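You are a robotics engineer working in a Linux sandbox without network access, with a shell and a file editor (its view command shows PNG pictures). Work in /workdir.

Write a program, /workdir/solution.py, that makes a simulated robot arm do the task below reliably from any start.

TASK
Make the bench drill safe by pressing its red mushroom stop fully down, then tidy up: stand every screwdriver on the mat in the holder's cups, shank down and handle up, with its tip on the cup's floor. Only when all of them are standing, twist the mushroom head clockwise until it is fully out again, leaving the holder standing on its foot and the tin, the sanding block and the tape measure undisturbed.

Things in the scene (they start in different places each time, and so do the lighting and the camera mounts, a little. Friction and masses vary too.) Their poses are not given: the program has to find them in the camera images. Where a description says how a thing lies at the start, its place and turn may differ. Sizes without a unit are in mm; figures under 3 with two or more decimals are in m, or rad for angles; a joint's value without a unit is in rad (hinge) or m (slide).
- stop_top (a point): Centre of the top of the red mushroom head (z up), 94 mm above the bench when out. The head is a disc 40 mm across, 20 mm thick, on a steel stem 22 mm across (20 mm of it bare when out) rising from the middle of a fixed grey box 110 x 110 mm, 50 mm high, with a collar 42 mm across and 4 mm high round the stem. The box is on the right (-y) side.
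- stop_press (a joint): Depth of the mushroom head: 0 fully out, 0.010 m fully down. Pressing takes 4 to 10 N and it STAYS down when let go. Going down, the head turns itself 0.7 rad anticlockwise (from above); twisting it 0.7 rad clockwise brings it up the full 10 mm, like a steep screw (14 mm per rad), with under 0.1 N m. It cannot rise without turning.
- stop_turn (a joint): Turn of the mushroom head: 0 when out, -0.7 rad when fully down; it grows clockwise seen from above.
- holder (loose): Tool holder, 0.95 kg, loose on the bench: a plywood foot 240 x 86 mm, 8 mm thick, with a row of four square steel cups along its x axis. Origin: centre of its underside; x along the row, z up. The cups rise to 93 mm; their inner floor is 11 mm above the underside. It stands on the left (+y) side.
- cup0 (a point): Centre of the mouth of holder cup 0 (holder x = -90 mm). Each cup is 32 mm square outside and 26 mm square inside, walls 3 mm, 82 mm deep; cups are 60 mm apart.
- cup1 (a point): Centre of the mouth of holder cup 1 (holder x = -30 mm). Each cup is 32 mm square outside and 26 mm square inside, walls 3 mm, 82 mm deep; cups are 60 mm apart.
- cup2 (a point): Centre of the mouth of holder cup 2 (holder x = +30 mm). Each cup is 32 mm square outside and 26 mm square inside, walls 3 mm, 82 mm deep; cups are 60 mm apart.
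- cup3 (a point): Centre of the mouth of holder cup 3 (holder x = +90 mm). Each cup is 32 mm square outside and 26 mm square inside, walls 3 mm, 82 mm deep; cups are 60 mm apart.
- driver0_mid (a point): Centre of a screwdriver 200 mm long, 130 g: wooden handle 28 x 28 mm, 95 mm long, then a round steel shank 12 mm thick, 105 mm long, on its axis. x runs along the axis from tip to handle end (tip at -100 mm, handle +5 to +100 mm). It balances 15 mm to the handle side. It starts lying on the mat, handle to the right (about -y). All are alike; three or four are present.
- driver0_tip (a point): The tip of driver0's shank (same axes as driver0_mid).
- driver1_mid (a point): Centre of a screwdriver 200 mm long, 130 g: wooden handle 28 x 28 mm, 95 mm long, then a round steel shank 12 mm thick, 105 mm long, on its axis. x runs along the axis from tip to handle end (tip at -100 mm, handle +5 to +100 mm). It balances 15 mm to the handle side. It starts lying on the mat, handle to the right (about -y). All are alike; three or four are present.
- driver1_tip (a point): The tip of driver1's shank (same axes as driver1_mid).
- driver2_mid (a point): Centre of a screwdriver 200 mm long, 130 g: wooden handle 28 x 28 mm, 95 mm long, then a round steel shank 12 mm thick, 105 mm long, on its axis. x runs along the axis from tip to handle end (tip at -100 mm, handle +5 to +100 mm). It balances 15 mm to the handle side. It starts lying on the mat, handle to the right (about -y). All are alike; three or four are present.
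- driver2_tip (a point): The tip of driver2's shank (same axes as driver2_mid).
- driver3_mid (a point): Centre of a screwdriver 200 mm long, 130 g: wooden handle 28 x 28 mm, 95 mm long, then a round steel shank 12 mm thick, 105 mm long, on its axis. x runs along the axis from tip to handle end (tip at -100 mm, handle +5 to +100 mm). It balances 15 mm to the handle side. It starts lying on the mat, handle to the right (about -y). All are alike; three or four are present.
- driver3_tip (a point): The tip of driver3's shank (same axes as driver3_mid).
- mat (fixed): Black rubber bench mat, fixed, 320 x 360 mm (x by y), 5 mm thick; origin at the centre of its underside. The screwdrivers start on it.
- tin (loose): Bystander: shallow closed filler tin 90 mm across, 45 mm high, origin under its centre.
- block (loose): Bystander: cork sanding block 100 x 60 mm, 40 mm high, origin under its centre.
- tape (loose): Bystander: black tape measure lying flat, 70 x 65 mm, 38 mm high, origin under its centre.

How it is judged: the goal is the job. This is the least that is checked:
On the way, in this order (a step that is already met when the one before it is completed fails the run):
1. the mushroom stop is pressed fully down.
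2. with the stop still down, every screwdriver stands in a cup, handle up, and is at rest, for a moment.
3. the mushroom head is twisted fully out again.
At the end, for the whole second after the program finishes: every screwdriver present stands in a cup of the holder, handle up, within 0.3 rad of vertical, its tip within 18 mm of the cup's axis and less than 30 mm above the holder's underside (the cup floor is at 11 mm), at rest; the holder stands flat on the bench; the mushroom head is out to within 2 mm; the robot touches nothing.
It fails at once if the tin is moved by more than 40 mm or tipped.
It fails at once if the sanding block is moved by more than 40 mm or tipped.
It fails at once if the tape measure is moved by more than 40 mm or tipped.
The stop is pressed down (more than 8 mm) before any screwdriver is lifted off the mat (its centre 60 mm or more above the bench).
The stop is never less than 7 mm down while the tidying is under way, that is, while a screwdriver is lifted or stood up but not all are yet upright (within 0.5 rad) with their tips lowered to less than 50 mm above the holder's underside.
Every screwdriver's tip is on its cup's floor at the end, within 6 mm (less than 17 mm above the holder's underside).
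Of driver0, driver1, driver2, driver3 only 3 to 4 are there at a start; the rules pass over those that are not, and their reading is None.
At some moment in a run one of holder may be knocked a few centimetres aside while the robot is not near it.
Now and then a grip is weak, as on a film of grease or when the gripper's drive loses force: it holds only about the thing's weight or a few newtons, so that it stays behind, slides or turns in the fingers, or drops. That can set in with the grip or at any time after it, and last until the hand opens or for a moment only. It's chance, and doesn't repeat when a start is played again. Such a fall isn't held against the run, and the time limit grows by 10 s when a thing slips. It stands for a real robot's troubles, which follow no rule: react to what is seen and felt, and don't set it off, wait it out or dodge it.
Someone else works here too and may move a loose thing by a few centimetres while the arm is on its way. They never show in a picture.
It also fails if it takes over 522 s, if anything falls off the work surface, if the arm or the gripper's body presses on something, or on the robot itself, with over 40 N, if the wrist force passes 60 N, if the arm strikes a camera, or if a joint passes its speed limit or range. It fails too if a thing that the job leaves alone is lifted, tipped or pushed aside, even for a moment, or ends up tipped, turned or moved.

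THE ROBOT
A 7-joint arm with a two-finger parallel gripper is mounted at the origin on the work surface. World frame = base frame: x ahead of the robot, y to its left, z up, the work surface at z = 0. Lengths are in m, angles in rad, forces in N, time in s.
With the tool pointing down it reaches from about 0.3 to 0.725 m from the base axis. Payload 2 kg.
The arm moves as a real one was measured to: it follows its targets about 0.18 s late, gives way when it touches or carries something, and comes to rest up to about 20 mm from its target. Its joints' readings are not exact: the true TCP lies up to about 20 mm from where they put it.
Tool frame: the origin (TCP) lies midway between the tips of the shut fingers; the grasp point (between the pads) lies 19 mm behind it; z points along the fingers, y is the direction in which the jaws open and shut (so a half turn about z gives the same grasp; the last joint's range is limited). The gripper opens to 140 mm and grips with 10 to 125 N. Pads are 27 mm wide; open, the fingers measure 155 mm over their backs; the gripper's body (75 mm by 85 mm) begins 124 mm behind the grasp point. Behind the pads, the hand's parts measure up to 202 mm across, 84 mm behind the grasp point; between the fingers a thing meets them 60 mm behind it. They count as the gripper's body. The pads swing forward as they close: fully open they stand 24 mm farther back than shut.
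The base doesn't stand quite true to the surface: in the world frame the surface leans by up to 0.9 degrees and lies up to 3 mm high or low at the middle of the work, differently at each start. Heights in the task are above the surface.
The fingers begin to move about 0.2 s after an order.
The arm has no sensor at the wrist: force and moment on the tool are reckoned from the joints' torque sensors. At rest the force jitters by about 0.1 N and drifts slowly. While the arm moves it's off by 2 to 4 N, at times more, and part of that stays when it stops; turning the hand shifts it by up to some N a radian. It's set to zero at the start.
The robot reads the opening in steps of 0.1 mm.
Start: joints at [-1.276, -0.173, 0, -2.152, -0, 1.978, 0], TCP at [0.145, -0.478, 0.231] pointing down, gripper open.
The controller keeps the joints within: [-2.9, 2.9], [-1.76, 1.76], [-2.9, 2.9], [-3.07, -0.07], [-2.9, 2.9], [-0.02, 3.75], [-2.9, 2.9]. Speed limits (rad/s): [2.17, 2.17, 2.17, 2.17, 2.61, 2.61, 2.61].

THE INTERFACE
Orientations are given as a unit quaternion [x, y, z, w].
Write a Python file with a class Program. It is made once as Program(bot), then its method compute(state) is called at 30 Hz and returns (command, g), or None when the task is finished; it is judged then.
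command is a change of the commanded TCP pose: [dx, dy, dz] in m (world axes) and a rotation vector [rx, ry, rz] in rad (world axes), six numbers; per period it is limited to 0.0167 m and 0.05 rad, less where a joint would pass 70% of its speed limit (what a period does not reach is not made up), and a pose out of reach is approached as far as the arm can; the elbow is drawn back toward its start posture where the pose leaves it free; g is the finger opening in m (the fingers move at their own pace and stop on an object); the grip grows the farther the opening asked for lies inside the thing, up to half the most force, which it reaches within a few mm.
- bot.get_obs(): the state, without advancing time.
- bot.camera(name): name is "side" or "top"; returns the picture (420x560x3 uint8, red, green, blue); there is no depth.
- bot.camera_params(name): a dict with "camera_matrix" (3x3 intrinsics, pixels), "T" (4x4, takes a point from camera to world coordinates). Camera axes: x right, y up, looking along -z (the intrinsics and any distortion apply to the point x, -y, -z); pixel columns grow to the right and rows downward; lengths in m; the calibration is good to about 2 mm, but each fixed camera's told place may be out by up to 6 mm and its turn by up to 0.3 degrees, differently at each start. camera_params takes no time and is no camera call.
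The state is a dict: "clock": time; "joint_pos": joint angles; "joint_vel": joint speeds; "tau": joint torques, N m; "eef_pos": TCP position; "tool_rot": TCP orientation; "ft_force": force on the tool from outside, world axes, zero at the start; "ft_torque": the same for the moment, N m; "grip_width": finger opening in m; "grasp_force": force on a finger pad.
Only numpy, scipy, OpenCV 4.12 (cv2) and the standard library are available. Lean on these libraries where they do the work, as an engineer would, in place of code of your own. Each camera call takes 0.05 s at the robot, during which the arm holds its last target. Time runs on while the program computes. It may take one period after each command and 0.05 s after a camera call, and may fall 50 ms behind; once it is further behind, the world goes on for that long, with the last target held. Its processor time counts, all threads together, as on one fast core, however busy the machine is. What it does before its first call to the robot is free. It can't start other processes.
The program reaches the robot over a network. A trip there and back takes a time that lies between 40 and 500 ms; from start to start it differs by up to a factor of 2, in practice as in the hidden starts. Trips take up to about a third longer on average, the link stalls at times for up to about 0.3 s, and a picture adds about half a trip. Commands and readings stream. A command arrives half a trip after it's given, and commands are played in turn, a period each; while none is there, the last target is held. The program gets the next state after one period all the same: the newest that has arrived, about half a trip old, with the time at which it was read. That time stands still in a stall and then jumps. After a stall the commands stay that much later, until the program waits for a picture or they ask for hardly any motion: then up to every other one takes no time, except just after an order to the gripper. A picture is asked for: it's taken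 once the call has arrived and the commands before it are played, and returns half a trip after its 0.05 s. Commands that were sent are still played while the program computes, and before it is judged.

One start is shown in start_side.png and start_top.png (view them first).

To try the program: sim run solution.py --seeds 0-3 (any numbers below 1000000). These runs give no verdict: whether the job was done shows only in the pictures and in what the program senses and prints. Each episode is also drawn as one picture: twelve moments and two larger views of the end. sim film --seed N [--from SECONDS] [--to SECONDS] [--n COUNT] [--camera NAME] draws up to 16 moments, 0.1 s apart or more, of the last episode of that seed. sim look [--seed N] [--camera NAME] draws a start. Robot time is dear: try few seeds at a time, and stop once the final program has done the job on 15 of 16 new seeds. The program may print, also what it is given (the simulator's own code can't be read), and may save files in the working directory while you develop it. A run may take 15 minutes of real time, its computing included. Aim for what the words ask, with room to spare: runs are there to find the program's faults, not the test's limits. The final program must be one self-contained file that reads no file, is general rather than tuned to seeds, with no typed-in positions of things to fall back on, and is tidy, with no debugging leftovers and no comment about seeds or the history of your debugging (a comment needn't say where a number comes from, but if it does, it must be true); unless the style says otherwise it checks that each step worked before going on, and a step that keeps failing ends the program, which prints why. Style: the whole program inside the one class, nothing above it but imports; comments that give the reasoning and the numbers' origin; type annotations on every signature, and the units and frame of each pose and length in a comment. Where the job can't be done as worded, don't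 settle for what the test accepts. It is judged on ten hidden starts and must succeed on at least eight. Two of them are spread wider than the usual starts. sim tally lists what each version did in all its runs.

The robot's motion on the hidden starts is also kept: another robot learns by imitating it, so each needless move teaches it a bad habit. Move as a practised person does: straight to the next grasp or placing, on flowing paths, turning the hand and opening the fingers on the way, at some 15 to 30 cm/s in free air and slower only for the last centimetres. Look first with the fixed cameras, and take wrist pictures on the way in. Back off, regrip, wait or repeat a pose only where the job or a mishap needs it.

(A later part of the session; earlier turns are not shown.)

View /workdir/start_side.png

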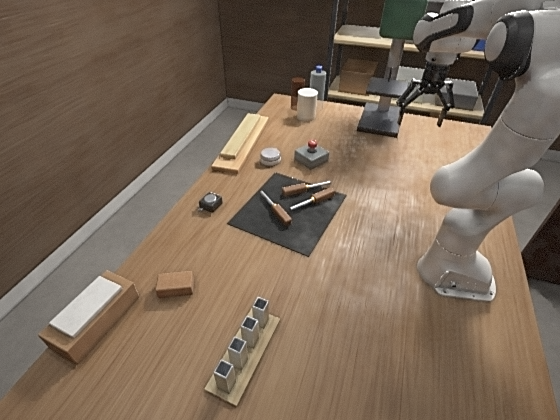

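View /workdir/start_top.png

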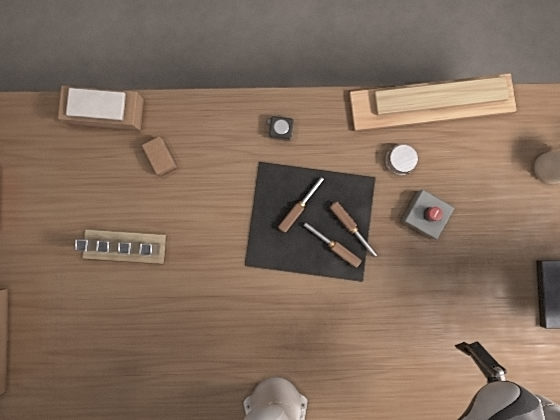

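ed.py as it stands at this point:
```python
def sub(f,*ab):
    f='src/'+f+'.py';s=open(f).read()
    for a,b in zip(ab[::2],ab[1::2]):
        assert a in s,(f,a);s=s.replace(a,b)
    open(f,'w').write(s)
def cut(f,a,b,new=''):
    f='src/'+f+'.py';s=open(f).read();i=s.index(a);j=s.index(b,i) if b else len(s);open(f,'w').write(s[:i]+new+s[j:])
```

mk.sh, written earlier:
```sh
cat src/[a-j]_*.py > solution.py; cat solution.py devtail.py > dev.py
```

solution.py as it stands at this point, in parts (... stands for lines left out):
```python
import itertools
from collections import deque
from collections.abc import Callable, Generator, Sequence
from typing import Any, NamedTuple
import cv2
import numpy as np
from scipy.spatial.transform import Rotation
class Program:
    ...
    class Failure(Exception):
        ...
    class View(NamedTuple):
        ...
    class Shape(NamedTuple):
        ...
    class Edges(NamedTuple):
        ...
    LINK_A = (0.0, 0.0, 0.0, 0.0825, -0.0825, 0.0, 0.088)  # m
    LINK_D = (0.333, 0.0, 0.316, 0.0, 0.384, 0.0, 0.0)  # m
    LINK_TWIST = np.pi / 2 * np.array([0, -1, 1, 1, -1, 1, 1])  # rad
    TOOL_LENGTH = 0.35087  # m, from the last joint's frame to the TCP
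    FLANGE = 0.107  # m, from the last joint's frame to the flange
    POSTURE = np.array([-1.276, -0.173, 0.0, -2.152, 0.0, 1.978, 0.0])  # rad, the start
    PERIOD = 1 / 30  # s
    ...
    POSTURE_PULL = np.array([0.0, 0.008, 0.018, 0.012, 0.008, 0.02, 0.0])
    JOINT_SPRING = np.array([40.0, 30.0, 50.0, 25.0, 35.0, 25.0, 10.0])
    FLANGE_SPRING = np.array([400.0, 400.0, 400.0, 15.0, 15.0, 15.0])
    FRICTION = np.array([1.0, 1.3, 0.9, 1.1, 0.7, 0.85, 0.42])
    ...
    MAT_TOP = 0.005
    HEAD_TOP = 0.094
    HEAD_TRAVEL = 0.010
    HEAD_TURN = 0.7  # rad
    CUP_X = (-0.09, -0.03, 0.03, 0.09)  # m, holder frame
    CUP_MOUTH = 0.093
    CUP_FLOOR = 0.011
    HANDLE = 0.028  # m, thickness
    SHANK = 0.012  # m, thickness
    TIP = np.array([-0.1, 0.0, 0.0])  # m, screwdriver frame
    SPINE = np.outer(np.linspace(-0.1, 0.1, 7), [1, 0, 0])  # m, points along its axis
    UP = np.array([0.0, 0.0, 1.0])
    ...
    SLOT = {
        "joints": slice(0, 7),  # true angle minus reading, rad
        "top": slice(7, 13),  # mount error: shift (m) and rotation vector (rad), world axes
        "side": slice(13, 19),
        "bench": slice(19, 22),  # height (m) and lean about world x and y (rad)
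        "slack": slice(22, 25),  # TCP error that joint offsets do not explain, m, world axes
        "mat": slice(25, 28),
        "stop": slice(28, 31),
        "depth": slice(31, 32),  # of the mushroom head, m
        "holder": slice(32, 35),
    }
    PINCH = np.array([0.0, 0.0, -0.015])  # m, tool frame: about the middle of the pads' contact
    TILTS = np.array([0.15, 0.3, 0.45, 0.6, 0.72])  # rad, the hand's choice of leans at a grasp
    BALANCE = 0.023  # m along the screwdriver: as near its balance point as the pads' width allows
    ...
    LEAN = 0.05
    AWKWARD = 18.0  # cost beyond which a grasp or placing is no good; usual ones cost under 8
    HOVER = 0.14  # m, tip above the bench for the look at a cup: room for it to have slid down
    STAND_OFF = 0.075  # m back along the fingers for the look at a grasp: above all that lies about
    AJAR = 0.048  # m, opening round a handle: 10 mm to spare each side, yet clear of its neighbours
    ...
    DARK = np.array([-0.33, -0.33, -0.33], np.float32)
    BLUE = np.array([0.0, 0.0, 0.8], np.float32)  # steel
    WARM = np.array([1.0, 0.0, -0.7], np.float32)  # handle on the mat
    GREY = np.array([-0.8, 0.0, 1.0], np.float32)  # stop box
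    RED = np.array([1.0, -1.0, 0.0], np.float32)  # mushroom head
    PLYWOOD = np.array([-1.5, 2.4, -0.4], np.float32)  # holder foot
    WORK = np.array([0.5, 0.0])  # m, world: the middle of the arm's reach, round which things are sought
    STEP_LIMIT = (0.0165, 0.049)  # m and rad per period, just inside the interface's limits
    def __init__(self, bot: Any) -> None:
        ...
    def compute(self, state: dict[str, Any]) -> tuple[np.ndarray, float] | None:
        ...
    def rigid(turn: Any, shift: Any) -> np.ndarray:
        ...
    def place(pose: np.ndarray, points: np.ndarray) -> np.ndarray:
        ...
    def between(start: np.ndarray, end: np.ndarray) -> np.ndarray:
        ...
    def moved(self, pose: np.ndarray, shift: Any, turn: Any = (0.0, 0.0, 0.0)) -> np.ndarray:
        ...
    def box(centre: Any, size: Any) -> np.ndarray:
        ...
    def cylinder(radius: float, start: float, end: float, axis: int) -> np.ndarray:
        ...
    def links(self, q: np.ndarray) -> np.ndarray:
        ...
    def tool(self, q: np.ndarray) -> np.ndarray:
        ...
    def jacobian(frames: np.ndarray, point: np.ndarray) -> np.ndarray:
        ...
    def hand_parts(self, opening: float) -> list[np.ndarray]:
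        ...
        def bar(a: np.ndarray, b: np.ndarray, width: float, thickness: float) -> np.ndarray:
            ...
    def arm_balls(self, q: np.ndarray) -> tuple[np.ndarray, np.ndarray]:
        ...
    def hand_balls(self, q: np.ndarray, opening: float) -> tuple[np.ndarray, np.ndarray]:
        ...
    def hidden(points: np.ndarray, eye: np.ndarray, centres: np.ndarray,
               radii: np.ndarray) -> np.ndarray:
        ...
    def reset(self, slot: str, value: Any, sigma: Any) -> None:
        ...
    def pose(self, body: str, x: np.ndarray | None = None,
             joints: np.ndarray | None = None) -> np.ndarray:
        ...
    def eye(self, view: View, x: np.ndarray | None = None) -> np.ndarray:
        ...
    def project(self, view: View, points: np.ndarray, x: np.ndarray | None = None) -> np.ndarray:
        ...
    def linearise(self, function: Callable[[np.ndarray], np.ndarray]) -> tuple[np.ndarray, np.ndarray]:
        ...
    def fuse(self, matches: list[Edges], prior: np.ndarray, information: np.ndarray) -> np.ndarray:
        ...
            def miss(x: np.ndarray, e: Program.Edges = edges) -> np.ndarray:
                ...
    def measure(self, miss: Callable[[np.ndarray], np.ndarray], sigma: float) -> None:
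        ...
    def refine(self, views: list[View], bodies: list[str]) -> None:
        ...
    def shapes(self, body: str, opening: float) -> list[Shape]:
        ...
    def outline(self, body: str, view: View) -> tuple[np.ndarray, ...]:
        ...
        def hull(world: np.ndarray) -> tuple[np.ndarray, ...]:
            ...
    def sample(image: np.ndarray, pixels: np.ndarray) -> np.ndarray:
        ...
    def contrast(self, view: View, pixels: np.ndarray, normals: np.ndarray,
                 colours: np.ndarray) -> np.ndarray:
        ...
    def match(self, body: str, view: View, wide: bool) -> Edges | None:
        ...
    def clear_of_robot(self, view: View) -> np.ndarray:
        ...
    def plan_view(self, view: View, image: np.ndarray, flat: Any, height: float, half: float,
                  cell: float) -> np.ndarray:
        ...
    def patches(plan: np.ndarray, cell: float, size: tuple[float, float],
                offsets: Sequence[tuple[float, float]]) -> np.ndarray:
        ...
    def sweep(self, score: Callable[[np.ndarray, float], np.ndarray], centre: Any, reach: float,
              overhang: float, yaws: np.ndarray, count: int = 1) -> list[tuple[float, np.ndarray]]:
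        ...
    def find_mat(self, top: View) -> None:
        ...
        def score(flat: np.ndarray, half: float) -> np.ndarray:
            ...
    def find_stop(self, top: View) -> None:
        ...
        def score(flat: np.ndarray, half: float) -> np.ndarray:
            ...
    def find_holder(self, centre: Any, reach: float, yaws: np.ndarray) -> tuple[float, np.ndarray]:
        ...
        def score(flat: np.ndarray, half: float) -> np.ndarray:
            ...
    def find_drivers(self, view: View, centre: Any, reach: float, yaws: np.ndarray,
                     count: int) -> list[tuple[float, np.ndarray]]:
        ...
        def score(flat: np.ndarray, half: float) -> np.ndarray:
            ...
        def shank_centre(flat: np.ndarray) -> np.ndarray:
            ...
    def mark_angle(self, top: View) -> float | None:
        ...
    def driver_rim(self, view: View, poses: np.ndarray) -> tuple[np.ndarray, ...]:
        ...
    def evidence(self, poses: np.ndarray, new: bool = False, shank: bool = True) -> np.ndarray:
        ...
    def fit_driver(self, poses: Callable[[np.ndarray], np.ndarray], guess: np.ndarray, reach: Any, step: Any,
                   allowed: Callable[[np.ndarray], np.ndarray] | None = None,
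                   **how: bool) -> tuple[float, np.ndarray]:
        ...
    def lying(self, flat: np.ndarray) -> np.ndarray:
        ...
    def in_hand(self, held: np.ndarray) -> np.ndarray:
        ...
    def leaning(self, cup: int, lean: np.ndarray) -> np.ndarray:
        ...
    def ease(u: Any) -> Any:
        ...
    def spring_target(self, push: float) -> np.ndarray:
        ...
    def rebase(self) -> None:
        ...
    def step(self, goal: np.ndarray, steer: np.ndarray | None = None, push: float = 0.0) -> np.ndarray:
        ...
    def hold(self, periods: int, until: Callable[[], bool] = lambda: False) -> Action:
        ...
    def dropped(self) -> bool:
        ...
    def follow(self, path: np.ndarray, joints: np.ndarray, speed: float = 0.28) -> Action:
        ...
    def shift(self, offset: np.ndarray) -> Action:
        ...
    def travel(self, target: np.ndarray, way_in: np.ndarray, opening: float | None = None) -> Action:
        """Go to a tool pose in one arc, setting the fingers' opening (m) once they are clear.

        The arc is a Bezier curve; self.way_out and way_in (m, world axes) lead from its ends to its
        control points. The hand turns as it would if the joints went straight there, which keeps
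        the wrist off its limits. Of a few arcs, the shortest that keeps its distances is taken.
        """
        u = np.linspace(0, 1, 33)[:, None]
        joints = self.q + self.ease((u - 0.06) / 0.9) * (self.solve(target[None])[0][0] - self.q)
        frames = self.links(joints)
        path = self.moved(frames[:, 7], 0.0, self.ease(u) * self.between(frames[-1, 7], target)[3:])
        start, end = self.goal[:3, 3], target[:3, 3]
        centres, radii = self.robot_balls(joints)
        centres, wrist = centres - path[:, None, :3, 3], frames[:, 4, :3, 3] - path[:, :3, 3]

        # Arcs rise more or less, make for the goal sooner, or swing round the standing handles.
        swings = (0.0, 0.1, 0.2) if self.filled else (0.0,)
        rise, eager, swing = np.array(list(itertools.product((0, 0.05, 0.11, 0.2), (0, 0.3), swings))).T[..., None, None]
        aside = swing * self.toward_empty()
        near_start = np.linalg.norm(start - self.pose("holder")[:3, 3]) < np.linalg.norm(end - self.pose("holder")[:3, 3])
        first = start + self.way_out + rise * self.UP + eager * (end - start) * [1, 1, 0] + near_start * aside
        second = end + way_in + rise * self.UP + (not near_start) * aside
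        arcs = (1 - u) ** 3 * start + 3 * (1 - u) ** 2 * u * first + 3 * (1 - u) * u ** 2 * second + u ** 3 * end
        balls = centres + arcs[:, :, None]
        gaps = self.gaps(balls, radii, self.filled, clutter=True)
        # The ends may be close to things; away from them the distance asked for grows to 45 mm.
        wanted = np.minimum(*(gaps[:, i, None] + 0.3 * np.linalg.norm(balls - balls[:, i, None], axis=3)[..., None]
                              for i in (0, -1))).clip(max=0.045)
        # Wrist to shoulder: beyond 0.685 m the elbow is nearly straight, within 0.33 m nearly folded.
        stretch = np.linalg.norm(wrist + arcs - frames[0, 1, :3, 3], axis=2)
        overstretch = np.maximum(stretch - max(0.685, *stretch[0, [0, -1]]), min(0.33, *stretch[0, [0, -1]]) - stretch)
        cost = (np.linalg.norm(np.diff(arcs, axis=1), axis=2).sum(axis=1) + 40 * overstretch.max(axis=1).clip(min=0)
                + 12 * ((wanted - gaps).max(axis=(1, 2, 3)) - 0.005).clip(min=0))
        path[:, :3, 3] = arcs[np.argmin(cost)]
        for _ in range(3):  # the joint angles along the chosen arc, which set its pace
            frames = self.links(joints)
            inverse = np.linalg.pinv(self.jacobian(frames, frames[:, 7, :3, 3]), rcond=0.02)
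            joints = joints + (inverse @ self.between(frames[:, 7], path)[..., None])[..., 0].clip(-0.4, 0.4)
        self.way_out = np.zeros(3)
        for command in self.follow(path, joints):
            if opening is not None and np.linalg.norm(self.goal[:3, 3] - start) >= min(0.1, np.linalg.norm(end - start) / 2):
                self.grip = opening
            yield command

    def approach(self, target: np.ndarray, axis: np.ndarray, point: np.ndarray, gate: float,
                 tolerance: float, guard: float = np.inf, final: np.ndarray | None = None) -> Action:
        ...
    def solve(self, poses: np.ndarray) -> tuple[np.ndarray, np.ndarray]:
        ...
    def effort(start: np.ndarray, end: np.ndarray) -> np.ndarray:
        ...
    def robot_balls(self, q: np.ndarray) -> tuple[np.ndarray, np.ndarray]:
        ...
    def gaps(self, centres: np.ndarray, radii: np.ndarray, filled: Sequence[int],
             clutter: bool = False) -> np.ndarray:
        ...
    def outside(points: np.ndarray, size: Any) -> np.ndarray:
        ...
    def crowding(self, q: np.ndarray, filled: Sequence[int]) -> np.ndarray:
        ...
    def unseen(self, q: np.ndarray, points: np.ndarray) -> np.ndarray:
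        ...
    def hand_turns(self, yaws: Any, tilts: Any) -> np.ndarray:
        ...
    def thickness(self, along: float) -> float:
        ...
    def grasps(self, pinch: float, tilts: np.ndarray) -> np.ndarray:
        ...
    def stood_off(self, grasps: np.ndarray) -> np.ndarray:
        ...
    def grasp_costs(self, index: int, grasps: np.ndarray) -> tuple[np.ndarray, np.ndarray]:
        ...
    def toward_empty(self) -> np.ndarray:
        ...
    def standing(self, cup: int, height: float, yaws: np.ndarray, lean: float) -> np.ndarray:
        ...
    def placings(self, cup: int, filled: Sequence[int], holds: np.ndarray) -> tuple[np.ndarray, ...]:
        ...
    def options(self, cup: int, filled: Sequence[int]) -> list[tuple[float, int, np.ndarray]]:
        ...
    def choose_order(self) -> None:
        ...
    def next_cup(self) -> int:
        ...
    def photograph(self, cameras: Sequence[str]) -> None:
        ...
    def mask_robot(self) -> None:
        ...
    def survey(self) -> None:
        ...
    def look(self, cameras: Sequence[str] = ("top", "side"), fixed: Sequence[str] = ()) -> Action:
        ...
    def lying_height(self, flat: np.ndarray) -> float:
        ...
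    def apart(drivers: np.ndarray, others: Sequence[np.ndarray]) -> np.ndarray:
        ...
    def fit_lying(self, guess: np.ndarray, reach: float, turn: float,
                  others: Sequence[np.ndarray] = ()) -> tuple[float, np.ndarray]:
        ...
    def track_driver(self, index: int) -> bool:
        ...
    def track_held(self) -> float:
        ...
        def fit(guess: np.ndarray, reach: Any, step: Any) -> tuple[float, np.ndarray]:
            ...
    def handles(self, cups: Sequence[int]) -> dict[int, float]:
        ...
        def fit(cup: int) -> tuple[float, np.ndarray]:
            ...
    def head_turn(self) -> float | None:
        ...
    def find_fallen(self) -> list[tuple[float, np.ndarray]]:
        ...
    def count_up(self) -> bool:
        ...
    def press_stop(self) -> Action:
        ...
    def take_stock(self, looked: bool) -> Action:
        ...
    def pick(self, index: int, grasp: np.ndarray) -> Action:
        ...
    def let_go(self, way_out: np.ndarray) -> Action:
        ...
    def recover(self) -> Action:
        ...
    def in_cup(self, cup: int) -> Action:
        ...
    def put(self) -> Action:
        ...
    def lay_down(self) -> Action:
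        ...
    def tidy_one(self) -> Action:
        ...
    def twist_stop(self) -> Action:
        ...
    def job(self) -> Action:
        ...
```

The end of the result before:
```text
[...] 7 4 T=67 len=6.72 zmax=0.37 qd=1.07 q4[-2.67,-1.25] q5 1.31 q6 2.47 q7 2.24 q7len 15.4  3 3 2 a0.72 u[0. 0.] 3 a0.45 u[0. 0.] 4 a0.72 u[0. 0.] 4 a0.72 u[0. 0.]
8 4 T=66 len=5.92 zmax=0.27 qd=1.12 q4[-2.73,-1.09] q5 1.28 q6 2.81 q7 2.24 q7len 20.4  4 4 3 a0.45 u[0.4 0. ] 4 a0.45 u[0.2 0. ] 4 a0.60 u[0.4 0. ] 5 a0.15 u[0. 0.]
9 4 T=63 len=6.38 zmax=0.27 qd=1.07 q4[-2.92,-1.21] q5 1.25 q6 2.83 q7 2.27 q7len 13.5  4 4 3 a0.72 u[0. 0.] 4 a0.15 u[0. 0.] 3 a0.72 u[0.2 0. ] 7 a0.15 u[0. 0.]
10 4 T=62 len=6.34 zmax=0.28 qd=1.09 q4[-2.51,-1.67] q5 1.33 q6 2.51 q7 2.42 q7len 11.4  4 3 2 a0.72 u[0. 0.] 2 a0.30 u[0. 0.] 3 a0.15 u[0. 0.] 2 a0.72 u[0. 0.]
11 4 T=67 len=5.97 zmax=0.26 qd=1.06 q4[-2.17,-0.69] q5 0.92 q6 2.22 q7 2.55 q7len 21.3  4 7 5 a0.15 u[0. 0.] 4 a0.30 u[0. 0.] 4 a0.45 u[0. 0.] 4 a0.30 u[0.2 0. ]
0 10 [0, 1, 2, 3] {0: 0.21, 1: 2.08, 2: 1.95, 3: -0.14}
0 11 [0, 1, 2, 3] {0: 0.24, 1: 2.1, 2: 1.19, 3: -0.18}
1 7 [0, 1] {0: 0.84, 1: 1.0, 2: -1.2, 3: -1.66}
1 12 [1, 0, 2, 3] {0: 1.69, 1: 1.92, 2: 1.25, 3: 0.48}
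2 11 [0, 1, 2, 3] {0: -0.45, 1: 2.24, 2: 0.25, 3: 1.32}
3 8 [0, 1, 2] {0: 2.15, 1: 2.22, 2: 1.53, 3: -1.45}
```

```bash
cd /workdir; python3 - <<'E'
from ed import *
sub('g_motion','itertools.product((0, 0.05, 0.11, 0.2), (0, 0.3), swings)','itertools.product((0, 0.05, 0.11, 0.2), (0, 0.25, 0.5), swings)',
'first = start + self.way_out + rise','first = start + self.way_out * (1 - (eager > 0.3) / 2) + rise',
'''                + 12 * ((wanted''','''                + 0.2 * eager[:, 0, 0] + 12 * ((wanted''')
E
sh mk.sh; export OMP_NUM_THREADS=1 OPENBLAS_NUM_THREADS=1; python3 dry.py 100 | grep -v Done | cut -c1-90; sim run dev.py --seeds 2-5 > out.txt; grep -vE "head_turn \(\) -> 0.[67]|track_driver.*True +0.0|options" out.txt | cut -c1-200
```

```text
0 4 T=62 len=5.53 zmax=0.27 qd=1.19 q4[-2.70,-1.23] q5 1.34 q6 2.33 q7 2.28 q7len 17.1 cpu
1 4 T=64 len=5.72 zmax=0.26 qd=1.06 q4[-2.56,-0.97] q5 1.35 q6 2.77 q7 2.28 q7len 19.3 cpu
2 4 T=66 len=6.80 zmax=0.37 qd=1.17 q4[-2.67,-1.76] q5 1.40 q6 2.39 q7 2.42 q7len 15.6 cpu
3 4 T=64 len=5.69 zmax=0.27 qd=1.18 q4[-2.50,-0.47] q5 0.98 q6 2.78 q7 2.52 q7len 16.9 cpu
4 4 T=63 len=5.82 zmax=0.27 qd=1.29 q4[-2.76,-1.08] q5 1.42 q6 2.81 q7 2.17 q7len 16.7 cpu
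5 4 T=63 len=6.49 zmax=0.26 qd=1.18 q4[-2.62,-1.14] q5 1.53 q6 2.63 q7 2.46 q7len 16.2 cpu
6 4 T=63 len=5.14 zmax=0.29 qd=1.10 q4[-2.62,-0.85] q5 1.15 q6 2.78 q7 2.46 q7len 18.6 cpu
7 4 T=64 len=6.04 zmax=0.26 qd=1.10 q4[-2.54,-0.99] q5 1.39 q6 2.78 q7 2.31 q7len 17.4 cpu
8 4 T=64 len=6.26 zmax=0.29 qd=1.08 q4[-2.72,-1.09] q5 1.23 q6 2.83 q7 2.43 q7len 18.3 cpu
9 4 T=64 len=6.43 zmax=0.27 qd=1.05 q4[-2.78,-1.16] q5 1.36 q6 2.79 q7 2.22 q7len 15.5 cpu
10 4 T=64 len=6.15 zmax=0.27 qd=1.14 q4[-2.63,-1.01] q5 1.38 q6 2.80 q7 2.25 q7len 15.7 cp
11 4 T=67 len=6.91 zmax=0.37 qd=1.19 q4[-2.50,-1.08] q5 1.15 q6 2.77 q7 2.65 q7len 22.0 cp
seed 2: ran (82.16 s, 1.84 s of it while the program computed)
  peaks (forces smoothed over 0.04 s; joint_speed as a share of its limit): {'wrist_N': 20.92, 'joint_speed': 0.41}; upsets: ['holder was moved 19 mm at 18.6 s', 'holder knocked at 49.8 s']
  printed:
    [0] t=0.8 cpu=1.84 off=[ 148.1 -478.5  220.6] trim=[0. 0. 0.] hol=[0.4548 0.4307 2.8544] q=[-1.27 -0.15 -0.   -2.15  0.01  1.99 -0.01]
    [1] t=4.5 cpu=0.52 off=[ 7.7  8.6 -4. ] trim=[0. 0. 0.] hol=[0.4591 0.4288 2.8579] q=[-0.92  0.34  0.21 -1.78  0.26  1.93  0.99]
        approach True 4.5+1.3s trim [ 1.2  0.9 -1.4]
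        touch -3.8
    [2] t=10.6 cpu=0.34 off=[ 3.3 -2.8  2.3] trim=[ 1.  1. -1.] hol=[0.4579 0.4284 2.8567] q=[ 0.07  0.49  0.23 -1.67 -0.31  2.16  1.61]
        approach True 10.6+1.2s trim [0.1 0.7 0. ]
    [3] t=16.0 cpu=0.23 off=[ 1.  -1.1 -7.6] trim=[0. 1. 0.] hol=[0.4563 0.428  2.8573] q=[-0.19  0.79  0.46 -1.43  0.96  1.53  0.95]
        track_held () -> 0.007 [0.0236 0.0053 2.9927] > [0.0223 0.0045 2.9852] 0.14s
        approach True 16.0+2.9s trim [-3.9 -0.1  0.1]
    [4] t=19.7 cpu=0.11 off=[ 0.2 -1.4  2.1] trim=[-4. -0.  0.] hol=[0.4649 0.4446 2.857 ] q=[-0.18  1.07  0.47 -1.31  0.88  1.57  0.88]
        in_cup False ['side'] [ 5.5 18.5  9.4] [ 2.7 19.4 91.4]
    [5] t=22.3 cpu=0.34 off=[0.3 0.9 3.8] trim=[0. 0. 0.] hol=[0.4645 0.4443 2.8573] q=[-0.25  0.85  0.54 -1.39  0.93  1.52  1.03]
        track_held () -> 0.088 [0.0223 0.0045 2.9852] > [0.0229 0.0009 3.0733] 0.05s
        approach True 22.3+3.6s trim [ 2.6 -0.2  0.4]
    [6] t=26.7 cpu=0.10 off=[ 2.  -0.9  0.2] trim=[ 3. -0.  0.] hol=[0.4643 0.4443 2.8578] q=[-0.17  1.22  0.52 -1.15  0.88  1.52  0.94]
        in_cup True ['side'] [ 2.1 -0.4  7.9] [-2.1  0.1 89.8]
    [7] t=29.9 cpu=0.17 off=[-4.  -2.3  2. ] trim=[0. 0. 0.] hol=[0.4644 0.4446 2.8607] q=[-0.53  0.44  0.22 -1.92  0.55  1.87  0.75]
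        approach True 29.9+1.4s trim [0.2 0.4 0. ]
    [8] t=36.2 cpu=0.19 off=[ 0.7 -3.1 -2.2] trim=[0. 0. 0.] hol=[0.4632 0.4449 2.855 ] q=[ 0.58 -0.07  0.41 -2.27 -1.18  2.38  1.83]
        track_held () -> 0.01 [ 0.0212 -0.0086  0.7139] > [ 0.0222 -0.0097  0.7239] 0.05s
        approach True 36.2+3.0s trim [-0.2 -0.3 -0.3]
    [9] t=40.0 cpu=0.13 off=[ 2.8 -3.   4.9] trim=[-0. -0. -0.] hol=[0.4628 0.4447 2.8555] q=[ 0.81  0.15  0.11 -2.27 -1.39  2.51  2.08]
        in_cup True ['side'] [-0.6  1.9 13.3] [-4.   1.9 95.2]
    [10] t=43.2 cpu=0.07 off=[ 0.7 -4.1 -6. ] trim=[0. 0. 0.] hol=[0.4624 0.4446 2.8555] q=[ 0.69  0.39 -0.13 -1.95 -0.63  2.08  2.21]
        approach True 43.2+1.0s trim [-2.2 -0.1 -0.7]
    [11] t=50.9 cpu=0.38 off=[-4.   5.7 -3.4] trim=[-2. -0. -1.] hol=[0.4821 0.4307 2.8593] q=[ 1.17  0.12  0.12 -2.07 -1.13  1.88 -1.02]
        track_held () -> 0.0 [0.0271 0.0101 2.5451] > [0.0258 0.0101 2.5451] 0.09s
        approach True 50.9+3.0s trim [-2.1  0.6 -1.7]
    [12] t=54.6 cpu=0.18 off=[-1.5 -2.   3.3] trim=[-2.  1. -2.] hol=[0.4823 0.4307 2.8541] q=[ 1.2   0.25 -0.07 -2.17 -1.21  2.16 -0.87]
        in_cup True ['top'] [ 5.2  2.1 11.4] [ 1.2  2.4 93.3]
    [13] t=60.3 cpu=0.18 off=[-7.6  0.7 -1.4] trim=[0. 0. 0.] hol=[0.4823 0.4306 2.8525] q=[ 0.16  0.01 -0.46 -2.54  0.89  2.15  0.74]
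        approach True 60.3+1.2s trim [-3.5 -1.2 -2.8]
    [14] t=66.5 cpu=0.24 off=[ 1.2 -0.5 -1.7] trim=[-4. -1. -3.] hol=[0.4818 0.4304 2.8576] q=[ 0.76 -0.16  0.42 -2.34 -1.06  2.27  1.87]
        track_held () -> 0.007 [ 0.0241 -0.0066  0.7221] > [ 0.0233 -0.0066  0.7146] 0.05s
        approach True 66.5+2.6s trim [-0.  -1.8 -0.2]
    [15] t=69.9 cpu=0.16 off=[ 1.7 -4.1  2.8] trim=[-0. -2. -0.] hol=[0.4819 0.4304 2.8542] q=[ 0.95  0.07  0.17 -2.38 -1.31  2.39  2.18]
        in_cup True ['top'] [ 0.8  3.4 10.9] [-2.8  3.6 92.8]
    [16] t=75.4 cpu=0.22 off=[-1.5 -2.7 -3.6] trim=[0. 0. 0.] hol=[0.4818 0.4305 2.8576] q=[-0.1   0.25 -0.53 -1.99  0.13  2.2   1.39]
        handles ([0, 1, 2, 3],) -> {1: np.float64(2.14527948697408), 0: np.float64(2.1313675815860433), 2: np.float64(1.150465061267217), 3: np.float64(0.4789756635824839)}    0.14s
        approach True 75.4+1.0s trim [-0.1 -0.4 -0. ]
    [17] t=80.5 cpu=0.13 off=[-3.3  1.7  3.1] trim=[-0. -0. -0.] hol=[0.4821 0.4307 2.8514] q=[-0.59  0.04 -0.2  -2.1   0.25  2.18  2.02]
        head_turn () -> 0.012    0.00s
    Done: the screwdrivers stand in the holder and the stop is out again.
    dump run_1799221058.95
seed 3: ran (91.09 s, 2.45 s of it while the program computed)
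  peaks (forces smoothed over 0.04 s; joint_speed as a share of its limit): {'wrist_N': 19.39, 'joint_speed': 0.42}; upsets: ['holder was moved 25 mm at 13.0 s', 'holder knocked at 41.1 s']
  printed:
    [0] t=1.1 cpu=2.07 off=[ 149.8 -473.6  225.2] trim=[0. 0. 0.] hol=[0.5275 0.3228 2.441 ] q=[-1.27 -0.17  0.   -2.16  0.01  1.98 -0.  ]
    [1] t=4.3 cpu=0.32 off=[-1.3  0.1 -8.5] trim=[0. 0. 0.] hol=[0.5278 0.3228 2.4409] q=[-1.11  0.22  0.12 -1.94  0.24  1.9   0.72]
        approach True 4.3+0.8s trim [-0.2  0.5 -0.1]
        touch -2.6
    [2] t=9.3 cpu=0.32 off=[1.9 1.  1.7] trim=[-0.  1. -0.] hol=[0.5294 0.3225 2.4398] q=[-0.82  0.3   0.26 -2.04  0.4   1.91  0.65]
        head_turn () -> None    0.00s
        approach True 9.3+1.3s trim [ 0.2  0.2 -0.2]
    [3] t=15.5 cpu=0.29 off=[-1.7 -6.3 -2.4] trim=[ 0.  0. -0.] hol=[0.5164 0.3457 2.4421] q=[ 0.48 -0.11  0.57 -2.32 -1.08  2.16  2.  ]
        track_held () -> 0.004 [ 0.0229 -0.0088  0.5989] > [ 0.0234 -0.009   0.6026] 0.08s
        approach True 15.5+3.1s trim [ 1.  -2.1 -1.1]
    [4] t=19.4 cpu=0.11 off=[0.1 2.7 6. ] trim=[ 1. -2. -1.] hol=[0.5172 0.346  2.4386] q=[ 1.01  0.25  0.18 -2.26 -1.36  2.03  2.4 ]
        in_cup True ['top'] [-2.8 -2.7 14.5] [ 1.7 -1.6 96.4]
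    [5] t=24.1 cpu=0.11 off=[  4.9  -4.6 -12.8] trim=[0. 0. 0.] hol=[0.517  0.346  2.4397] q=[-0.25  0.58 -0.19 -1.6   0.54  1.9   0.84]
        track_driver (2,) -> True    0.17s
        approach True 24.1+1.7s trim [-0.1 -0.3 -0.8]
    [6] t=29.6 cpu=0.41 off=[ 1.3 -2.6  7.9] trim=[-0. -0. -1.] hol=[0.5171 0.3456 2.4386] q=[-0.44  0.37  0.22 -1.77  0.49  1.83  0.24]
        handles (range(0, 4),) -> {3: np.float64(1.631940561036269), 1: np.float64(-0.42266135414441425), 0: np.float64(-0.6071678052345912), 2: np.float64(-0.6145467907190323)}    0.25s
        count_up () -> True ([[0.54, -0.141, 4.605, 0.019, 0.0], [0.663, -0.042, 4.845, 0.019, 0.0], [0.611, -0.072, 4.76, 0.019, 0.0]], [3]) > ([[0.541, -0.14, 4.605, 0.019, 0.0], [0.666, -0.042, 4.8
    [7] t=32.1 cpu=0.10 off=[-5.3 -1.1 -4.1] trim=[0. 0. 0.] hol=[0.5177 0.346  2.4365] q=[-0.65  0.47  0.01 -1.8   0.54  1.89  0.75]
        head_turn () -> None    0.00s
        approach True 32.1+1.3s trim [-2.1 -2.1 -2.3]
    [8] t=39.4 cpu=0.34 off=[0.9 3.2 2.8] trim=[-2. -2. -2.] hol=[0.5172 0.3456 2.4375] q=[-0.26  0.46  0.52 -1.67  0.75  1.66 -2.07]
        track_held () -> 0.007 [ 0.0232 -0.0058  0.5904] > [ 0.0232 -0.0082  0.5829] 0.09s
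        approach True 39.4+2.9s trim [-0.3  2.9  0. ]
    [9] t=43.1 cpu=0.16 off=[-2.6  3.5 -0.7] trim=[-0.  3.  0.] hol=[0.4854 0.3416 2.4171] q=[-0.1   0.53  0.37 -1.81  0.76  1.9  -2.27]
        in_cup False ['side'] [-21.  -24.1   7.3] [-17.  -24.2  89.2]
    [10] t=45.8 cpu=0.30 off=[ 2.4 -2.   2.1] trim=[0. 0. 0.] hol=[0.4856 0.3417 2.4157] q=[-0.09  0.34  0.35 -1.73  0.78  1.7  -2.13]
        track_held () -> 0.011 [ 0.0232 -0.0082  0.5829] > [ 0.0249 -0.0069  0.5942] 0.06s
        approach True 45.8+3.2s trim [ 1.2  0.8 -0.6]
    [11] t=49.7 cpu=0.16 off=[-1.6  3.5  1.2] trim=[ 1.  1. -1.] hol=[0.4855 0.3418 2.4165] q=[-0.03  0.43  0.29 -1.94  0.83  1.9  -2.32]
        in_cup True ['side'] [ 0.9 -1.   9.1] [ 3.8 -1.5 91.1]
    [12] t=53.4 cpu=0.20 off=[ 1.5 -3.3 -4.4] trim=[0. 0. 0.] hol=[0.4853 0.3422 2.4172] q=[-0.4   0.55  0.   -1.62  0.43  1.93 -2.27]
        track_driver (1,) -> True    0.35s
        approach True 53.4+1.7s trim [-1.8 -1.9 -0.5]
    [13] t=60.7 cpu=0.41 off=[-2.3 -2.4 -2.7] trim=[-2. -2. -1.] hol=[0.4852 0.3419 2.4164] q=[-0.14  0.53  0.24 -1.6   0.87  1.46  0.92]
        track_held () -> 0.002 [0.0213 0.0066 2.6885] > [0.0226 0.0062 2.686 ] 0.09s
        approach True 60.7+3.1s trim [-1.6 -0.3 -0. ]
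    [14] t=64.7 cpu=0.10 off=[-0.7 -1.1  2.1] trim=[-2. -0. -0.] hol=[0.4853 0.3418 2.4168] q=[-0.16  0.62  0.31 -1.73  0.8   1.74  0.8 ]
        in_cup True ['side'] [-3.5  2.7 10.1] [ 0.   1.7 92. ]
    [15] t=68.3 cpu=0.18 off=[-1.8 -2.  -0.2] trim=[0. 0. 0.] hol=[0.4855 0.3421 2.4165] q=[-0.47  0.85  0.11 -1.17  0.45  1.68  0.9 ]
        head_turn () -> None    0.00s
        approach True 68.3+1.1s trim [-4.3 -1.6 -0.7]
    [16] t=75.3 cpu=0.49 off=[-2.7  0.7  1.3] trim=[-4. -2. -1.] hol=[0.4853 0.342  2.4173] q=[-0.45  0.66  0.65 -1.43  0.55  1.55 -2.01]
        track_held () -> 0.066 [ 0.0207 -0.0071  0.6028] > [ 0.0374 -0.0101  0.6685] 0.10s
        approach True 75.3+3.0s trim [-0.4 -1.7  0.1]
    [17] t=79.2 cpu=0.18 off=[-2.5  4.  -1.4] trim=[-0. -2.  0.] hol=[0.4853 0.3419 2.4169] q=[-0.24  0.6   0.41 -1.63  0.59  1.78 -2.22]
        in_cup True ['side'] [ 2.8 -1.7  6.6] [ 5.3 -1.6 88.5]
    [18] t=84.2 cpu=0.32 off=[-3.1 -4.1  0.4] trim=[0. 0. 0.] hol=[0.4854 0.342  2.4179] q=[-0.74  0.03 -0.13 -2.23 -0.    2.27 -2.19]
        handles ([3, 2, 1, 0],) -> {0: np.float64(2.2882700363794966), 2: np.float64(2.111022191743056), 3: np.float64(1.643620453774929), 1: np.float64(1.0766210903724034)}    0.20s
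        approach True 84.2+1.1s trim [-0.7 -0.4 -0.7]
    [19] t=89.5 cpu=0.14 off=[-2.5 -3.5  4.4] trim=[-1. -0. -1.] hol=[0.4857 0.3423 2.4183] q=[-0.93 -0.05 -0.14 -2.2   0.22  2.13 -1.65]
        head_turn () -> -0.005    0.00s
    Done: the screwdrivers stand in the holder and the stop is out again.
    dump run_1799221058.54
seed 4: ran (96.92 s, 1.71 s of it while the program computed)
  peaks (forces smoothed over 0.04 s; joint_speed as a share of its limit): {'wrist_N': 20.13, 'joint_speed': 0.5}
  printed:
    [0] t=1.5 cpu=1.24 off=[ 146.9 -472.7  217.5] trim=[0. 0. 0.] hol=[0.4737 0.3002 0.5602] q=[-1.27 -0.16 -0.   -2.16  0.01  1.98 -0.01]
    [1] t=5.3 cpu=0.50 off=[ 4.6  5.6 -7.1] trim=[0. 0. 0.] hol=[0.4764 0.2989 0.5608] q=[-1.04  0.33  0.14 -1.79  0.29  1.96  1.05]
        approach True 5.3+1.4s trim [ 1.3  1.2 -2.2]
        touch -1.8
    [2] t=11.8 cpu=0.20 off=[ 2.8  0.2 -0.5] trim=[ 1.  1. -2.] hol=[0.4759 0.2985 0.5593] q=[-0.91  0.39  0.27 -2.    0.62  2.    0.84]
        head_turn () -> None    0.00s
        approach True 11.8+1.2s trim [-0.3  0.7  0.3]
    [3] t=19.5 cpu=0.42 off=[-3.9  2.8  3.9] trim=[-0.  1.  0.] hol=[0.4774 0.2985 0.5658] q=[-0.09  0.07  0.3  -2.07  1.    2.09 -1.93]
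        track_held () -> 0.001 [ 0.0262 -0.0089  0.7166] > [ 0.027  -0.0093  0.7179] 0.08s
        approach True 19.5+3.7s trim [-0.7 -0.4 -0.1]
    [4] t=24.3 cpu=0.13 off=[2.3 1.  7.1] trim=[-1. -0. -0.] hol=[0.4775 0.2984 0.5622] q=[ 0.08  0.31  0.17 -2.04  1.05  2.22 -2.04]
        in_cup True ['side'] [ 0.2  0.3 15.1] [ 2.8  0.1 97.1]
    [5] t=28.1 cpu=0.17 off=[-5.  -2.4 -8.5] trim=[0. 0. 0.] hol=[0.4776 0.2995 0.5615] q=[-0.36  0.46 -0.07 -1.78  0.52  2.04 -2.11]
        approach True 28.1+1.7s trim [-0.9 -1.5 -1.6]
    [6] t=36.1 cpu=0.36 off=[ 4.  -0.1 -1.4] trim=[-1. -1. -2.] hol=[0.4777 0.2994 0.5582] q=[-0.14  0.46  0.23 -1.66  0.87  1.51  0.88]
        track_held () -> 0.004 [0.0215 0.0058 2.6879] > [0.0238 0.006  2.6841] 0.10s
        approach True 36.1+3.7s trim [0.9 1.1 0.1]
    [7] t=40.9 cpu=0.12 off=[-1.1 -1.8  2.6] trim=[1. 1. 0.] hol=[0.4777 0.299  0.5577] q=[-0.15  0.69  0.29 -1.64  0.78  1.64  0.86]
        in_cup True ['side'] [-5.6 -0.5 10.7] [-1.7 -0.6 92.6]
    [8] t=44.6 cpu=0.17 off=[-2.6 -1.  -0.6] trim=[0. 0. 0.] hol=[0.4777 0.3004 0.5595] q=[-0.65  0.19 -0.03 -2.28  0.75  2.02  0.73]
        head_turn () -> None    0.00s
        approach True 44.6+1.5s trim [-2.2 -1.  -1.6]
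    [9] t=50.8 cpu=0.24 off=[4.3 3.6 7. ] trim=[-2. -1. -2.] hol=[0.4777 0.2995 0.5587] q=[-0.11 -0.08  0.33 -2.1   0.01  1.9   1.3 ]
        handles (range(0, 4),) -> {2: np.float64(1.5788254141807556), 3: np.float64(1.1875575135151546), 1: np.float64(-0.6373910009860992), 0: np.float64(-0.7470809544126192)}    0.25s
        count_up () -> True ([[0.708, -0.084, 4.702, 0.019, 0.0], [0.478, -0.062, 4.388, 0.019, 0.0]], [3, 2]) > ([[0.713, -0.084, 4.717, 0.019, 0.0], [0.478, -0.059, 4.403, 0.019, 0.0]], [3, 2]) 0.29
    [10] t=53.6 cpu=0.15 off=[ -7.   -3.3 -10.6] trim=[0. 0. 0.] hol=[0.4779 0.3006 0.5599] q=[-0.54  0.22 -0.14 -2.26  0.77  2.01  0.68]
        head_turn () -> None    0.00s
        approach True 53.6+1.7s trim [-1.5 -0.4 -2.2]
    [11] t=61.0 cpu=0.36 off=[-3.2 -1.2  2.6] trim=[-2. -0. -2.] hol=[0.4772 0.3002 0.5581] q=[ 0.2  -0.53  0.68 -2.63 -0.77  2.49  1.71]
        track_held () -> 0.001 [ 0.0223 -0.0076  0.7147] > [ 0.0238 -0.0069  0.716 ] 0.09s
        approach True 61.0+3.5s trim [-2.3  3.6 -0.1]
    [12] t=65.6 cpu=0.15 off=[3.7 2.  2.9] trim=[-2.  4. -0.] hol=[0.4771 0.3006 0.5592] q=[ 0.42 -0.07  0.46 -2.54 -1.26  2.39  2.14]
        in_cup True ['top'] [ 0.8 -0.4 10.9] [ 4.2 -0.6 92.8]
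    [13] t=71.8 cpu=0.35 off=[ 5.1  0.8 -3.8] trim=[0. 0. 0.] hol=[0.4772 0.3    0.5602] q=[-0.21  0.71 -0.02 -1.31  0.18  1.97 -1.87]
        approach True 71.8+1.3s trim [0.1 0.2 0.1]
    [14] t=79.6 cpu=0.36 off=[-5.6  0.8 -0.1] trim=[0. 0. 0.] hol=[0.4771 0.3001 0.5633] q=[-0.23  0.35  0.12 -2.03  0.96  1.3   0.59]
        track_held () -> 0.01 [0.0212 0.0037 2.9893] > [0.023  0.0037 2.9793] 0.10s
        approach True 79.6+3.6s trim [0.3 0.6 0.1]
    [15] t=84.3 cpu=0.13 off=[-0.1  1.2  6.5] trim=[0. 1. 0.] hol=[0.4774 0.2999 0.5668] q=[-0.32  0.65  0.26 -1.94  0.87  1.48  0.6 ]
        in_cup True ['side'] [-3.5  2.9 14.4] [ 0.3  2.2 96.3]
    [16] t=89.6 cpu=0.29 off=[-2.  -1.5 -7.7] trim=[0. 0. 0.] hol=[0.477  0.3004 0.5619] q=[-0.72  0.24 -0.06 -1.95  0.02  2.19  0.53]
        handles ([3, 2, 1, 0],) -> {3: np.float64(2.1508408312996226), 2: np.float64(1.972242258489132), 0: np.float64(1.8843737244606018), 1: np.float64(0.8447595611214638)}    0.19s
        approach True 89.6+1.0s trim [-0.3 -0.  -0. ]
    [17] t=95.3 cpu=0.04 off=[-3.8 -4.1  5.2] trim=[-0. -0. -0.] hol=[0.4772 0.3005 0.5619] q=[-0.86  0.13 -0.1  -1.96  0.23  2.09  1.08]
        head_turn () -> 0.002    0.00s
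    Done: the screwdrivers stand in the holder and the stop is out again.
    dump run_1799221059.16
seed 5: stopped at 94.42 s: the force at the wrist passed 60 N (94.42 s, 3.82 s of it while the program computed)
  peaks (forces smoothed over 0.04 s; joint_speed as a share of its limit): {'wrist_N': 60.19, 'joint_speed': 0.54}; upsets: ['holder knocked at 25.3 s']
  printed:
    [0] t=1.4 cpu=1.25 off=[ 147.3 -476.7  220.8] trim=[0. 0. 0.] hol=[0.4235 0.4232 1.1537] q=[-1.28 -0.15 -0.   -2.15  0.01  1.98 -0.01]
    [1] t=5.3 cpu=0.31 off=[ 5.7 10.7 -5.5] trim=[0. 0. 0.] hol=[0.4289 0.4216 1.1563] q=[-0.89  0.24  0.23 -1.92  0.23  1.92  0.8 ]
        approach True 5.3+1.4s trim [ 0.7  1.6 -2.5]
        touch -1.9
    [2] t=11.6 cpu=0.46 off=[ 0.3 -0.1 -2.6] trim=[ 1.  2. -3.] hol=[0.4282 0.4219 1.156 ] q=[-0.55  0.45  0.3  -1.93  0.62  2.02  0.86]
        head_turn () -> None    0.00s
        approach True 11.6+1.8s trim [-0.9  0.2 -0.1]
    [3] t=18.9 cpu=0.36 off=[ 2.3 -8.3 -2.2] trim=[-1.  0. -0.] hol=[0.4268 0.4236 1.1561] q=[ 0.67  0.    0.4  -2.17 -1.12  2.33  1.85]
        track_held () -> 0.001 [ 0.0265 -0.0094  0.717 ] > [ 0.0295 -0.0092  0.7157] 0.09s
        approach True 18.9+3.4s trim [ 0.2 -1.6 -0.6]
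    [4] t=23.3 cpu=0.20 off=[2.9 1.6 7.1] trim=[ 0. -2. -1.] hol=[0.4265 0.424  1.154 ] q=[ 1.02  0.27  0.07 -2.09 -1.28  2.34  2.03]
        in_cup True ['top'] [ 0.2 -3.6 15.2] [ 2.9 -2.6 97.1]
    [5] t=26.9 cpu=0.10 off=[ 0.7 -3.9 -3.6] trim=[0. 0. 0.] hol=[0.4762 0.4074 1.182 ] q=[ 0.75 -0.08 -0.2  -2.53 -0.61  2.27  2.16]
        approach True 26.9+1.1s trim [-0.3 -0.5 -0.1]
    [6] t=33.2 cpu=0.28 off=[-1.7  0.2 -3.8] trim=[-0. -1. -0.] hol=[0.4765 0.4072 1.1832] q=[ 0.21  0.23  0.03 -2.03  1.26  1.82  0.89]
        track_held () -> 0.001 [0.0228 0.0068 2.6985] > [0.0236 0.0038 2.6998] 0.06s
        approach True 33.2+3.3s trim [ 0.5 -0.1 -0.1]
    [7] t=37.6 cpu=0.10 off=[-0.1  1.4  3. ] trim=[ 0. -0. -0.] hol=[0.4764 0.4074 1.183 ] q=[ 0.13  0.46  0.19 -1.98  1.21  2.    0.81]
        in_cup True ['side'] [-2.  -0.6 11.2] [ 1.3  0.1 93.1]
    [8] t=41.0 cpu=0.17 off=[ 0.5 -2.5 -1.2] trim=[0. 0. 0.] hol=[0.476  0.4075 1.1838] q=[-0.23  0.54  0.04 -1.77  0.79  2.01  0.93]
        approach True 41.0+1.5s trim [-1.6 -1.5 -2.9]
    [9] t=47.8 cpu=0.38 off=[-4.7 -1.3 -2.2] trim=[-2. -1. -3.] hol=[0.4764 0.4077 1.1838] q=[ 0.6  -0.17  0.41 -2.35 -1.01  2.24  1.96]
        track_held () -> 0.006 [ 0.024  -0.0062  0.7133] > [ 0.0258 -0.0062  0.707 ] 0.07s
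        approach True 47.8+3.4s trim [-1.1  0.5 -0.3]
    [10] t=52.2 cpu=0.17 off=[2.1 2.1 2.7] trim=[-1.  0. -0.] hol=[0.476  0.4077 1.1839] q=[ 0.87  0.16  0.16 -2.27 -1.23  2.22  2.17]
        in_cup True ['top'] [-0.4 -2.  10.6] [ 3.  -1.7 92.6]
    [11] t=57.5 cpu=0.31 off=[-2.3 -5.7 -1.3] trim=[0. 0. 0.] hol=[0.4016 0.3818 1.742 ] q=[-0.03  0.1  -0.53 -2.17  0.04  2.24  1.51]
        handles ([3, 2, 1],) -> {3: np.float64(1.3115716750423112), 2: np.float64(1.0661741495132446), 1: np.float64(0.047216927011807755)}    0.16s
        handles (range(0, 4),) -> {3: np.float64(1.3115716750423112), 2: np.float64(1.0661741495132446), 1: np.float64(0.047216927011807755), 0: np.float64(0.6223015288511912)}    0.17s
        find_fallen () -> [(np.float64(6.026865564286709), array([ 0.4432,  0.2069, -1.2125,  0.0655,  0.5608])), (np.float64(3.2777909636497498), array([0.3945, 0.2939, 2.1035, 0.06  , 0.1509])), (np
        count_up () -> True ([], [3, 2, 1]) > ([[0.443, 0.207, -1.213, 0.066, 0.561], [0.378, 0.369, 1.893, 0.105, 0.442], [0.444, 0.291, 1.477, 0.014, 0.0]], []) 4.43s
    [12] t=63.0 cpu=0.33 off=[ 1.9  3.5 -3.3] trim=[0. 0. 0.] hol=[0.397  0.3805 1.8013] q=[-0.16  0.36 -0.01 -2.06  0.76  1.78  0.64]
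        approach True 63.0+1.2s trim [-1.6 -2.  -1.1]
    [13] t=70.7 cpu=0.32 off=[ 2.6 -1.2 -0.9] trim=[-2. -2. -1.] hol=[0.3952 0.3847 1.7908] q=[-0.    0.84  0.57 -1.29  0.67  1.31 -2.16]
        track_held () -> 0.031 [ 0.0215 -0.0072  0.2963] > [ 0.0457 -0.0121  0.3269] 0.05s
        approach True 70.7+4.8s trim [ 0.9  3.7 -0.8]
    [14] t=76.5 cpu=0.20 off=[ 2.8 -3.3 57.1] trim=[ 1.  4. -1.] hol=[0.3971 0.3874 1.8393] q=[ 0.11  0.89  0.44 -1.25  0.69  1.33 -2.21]
        in_cup True ['side'] [-0.2 -2.7 65. ] [ -1.7  -3.6 146.9]
    [15] t=80.1 cpu=0.14 off=[-11.3   4.  -56.2] trim=[0. 0. 0.] hol=[0.3988 0.3879 1.8415] q=[ 0.14  0.04  0.16 -2.59  0.83  2.61 -1.88]
        track_driver (1,) -> False    0.27s
    [16] t=82.1 cpu=0.20 off=[-0.7 -0.4  0.1] trim=[0. 0. 0.] hol=[0.3981 0.3877 1.8423] q=[ 0.15  0.04  0.16 -2.59  0.83  2.61 -1.88]
        handles (range(0, 4),) -> {2: np.float64(1.8734492013851802), 3: np.float64(1.4259879837433496), 0: np.float64(0.18358885248502094), 1: np.float64(0.3259742806355158)}    0.13s
        count_up () -> True ([[0.378, 0.369, 1.893, 0.105, 0.442]], [3]) > ([[0.378, 0.371, 1.898, 0.105, 0.442]], [3, 2]) 0.14s
    [17] t=85.4 cpu=0.15 off=[ 1.3  3.7 -0.6] trim=[0. 0. 0.] hol=[0.3981 0.3877 1.8423] q=[ 0.3  -0.15  0.13 -2.35  0.61  2.17 -1.83]
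        track_driver (0,) -> True    0.59s
        approach True 85.4+2.3s trim [-1.9  0.6 -0.6]
    [18] t=92.7 cpu=0.17 off=[21.1 15.7 63. ] trim=[-2.  1. -1.] hol=[0.4011 0.3974 1.8278] q=[ 0.99  0.32  0.12 -1.61 -0.25  1.86 -0.74]
        track_driver (0,) -> True    0.24s
seed 2 drawn, picture: /workdir/pics/film_22_2.png
seed 3 drawn, picture: /workdir/pics/film_22_3.png
seed 4 drawn, picture: /workdir/pics/film_22_4.png
seed 5 drawn, picture: /workdir/pics/film_22_5.png
4 run
```

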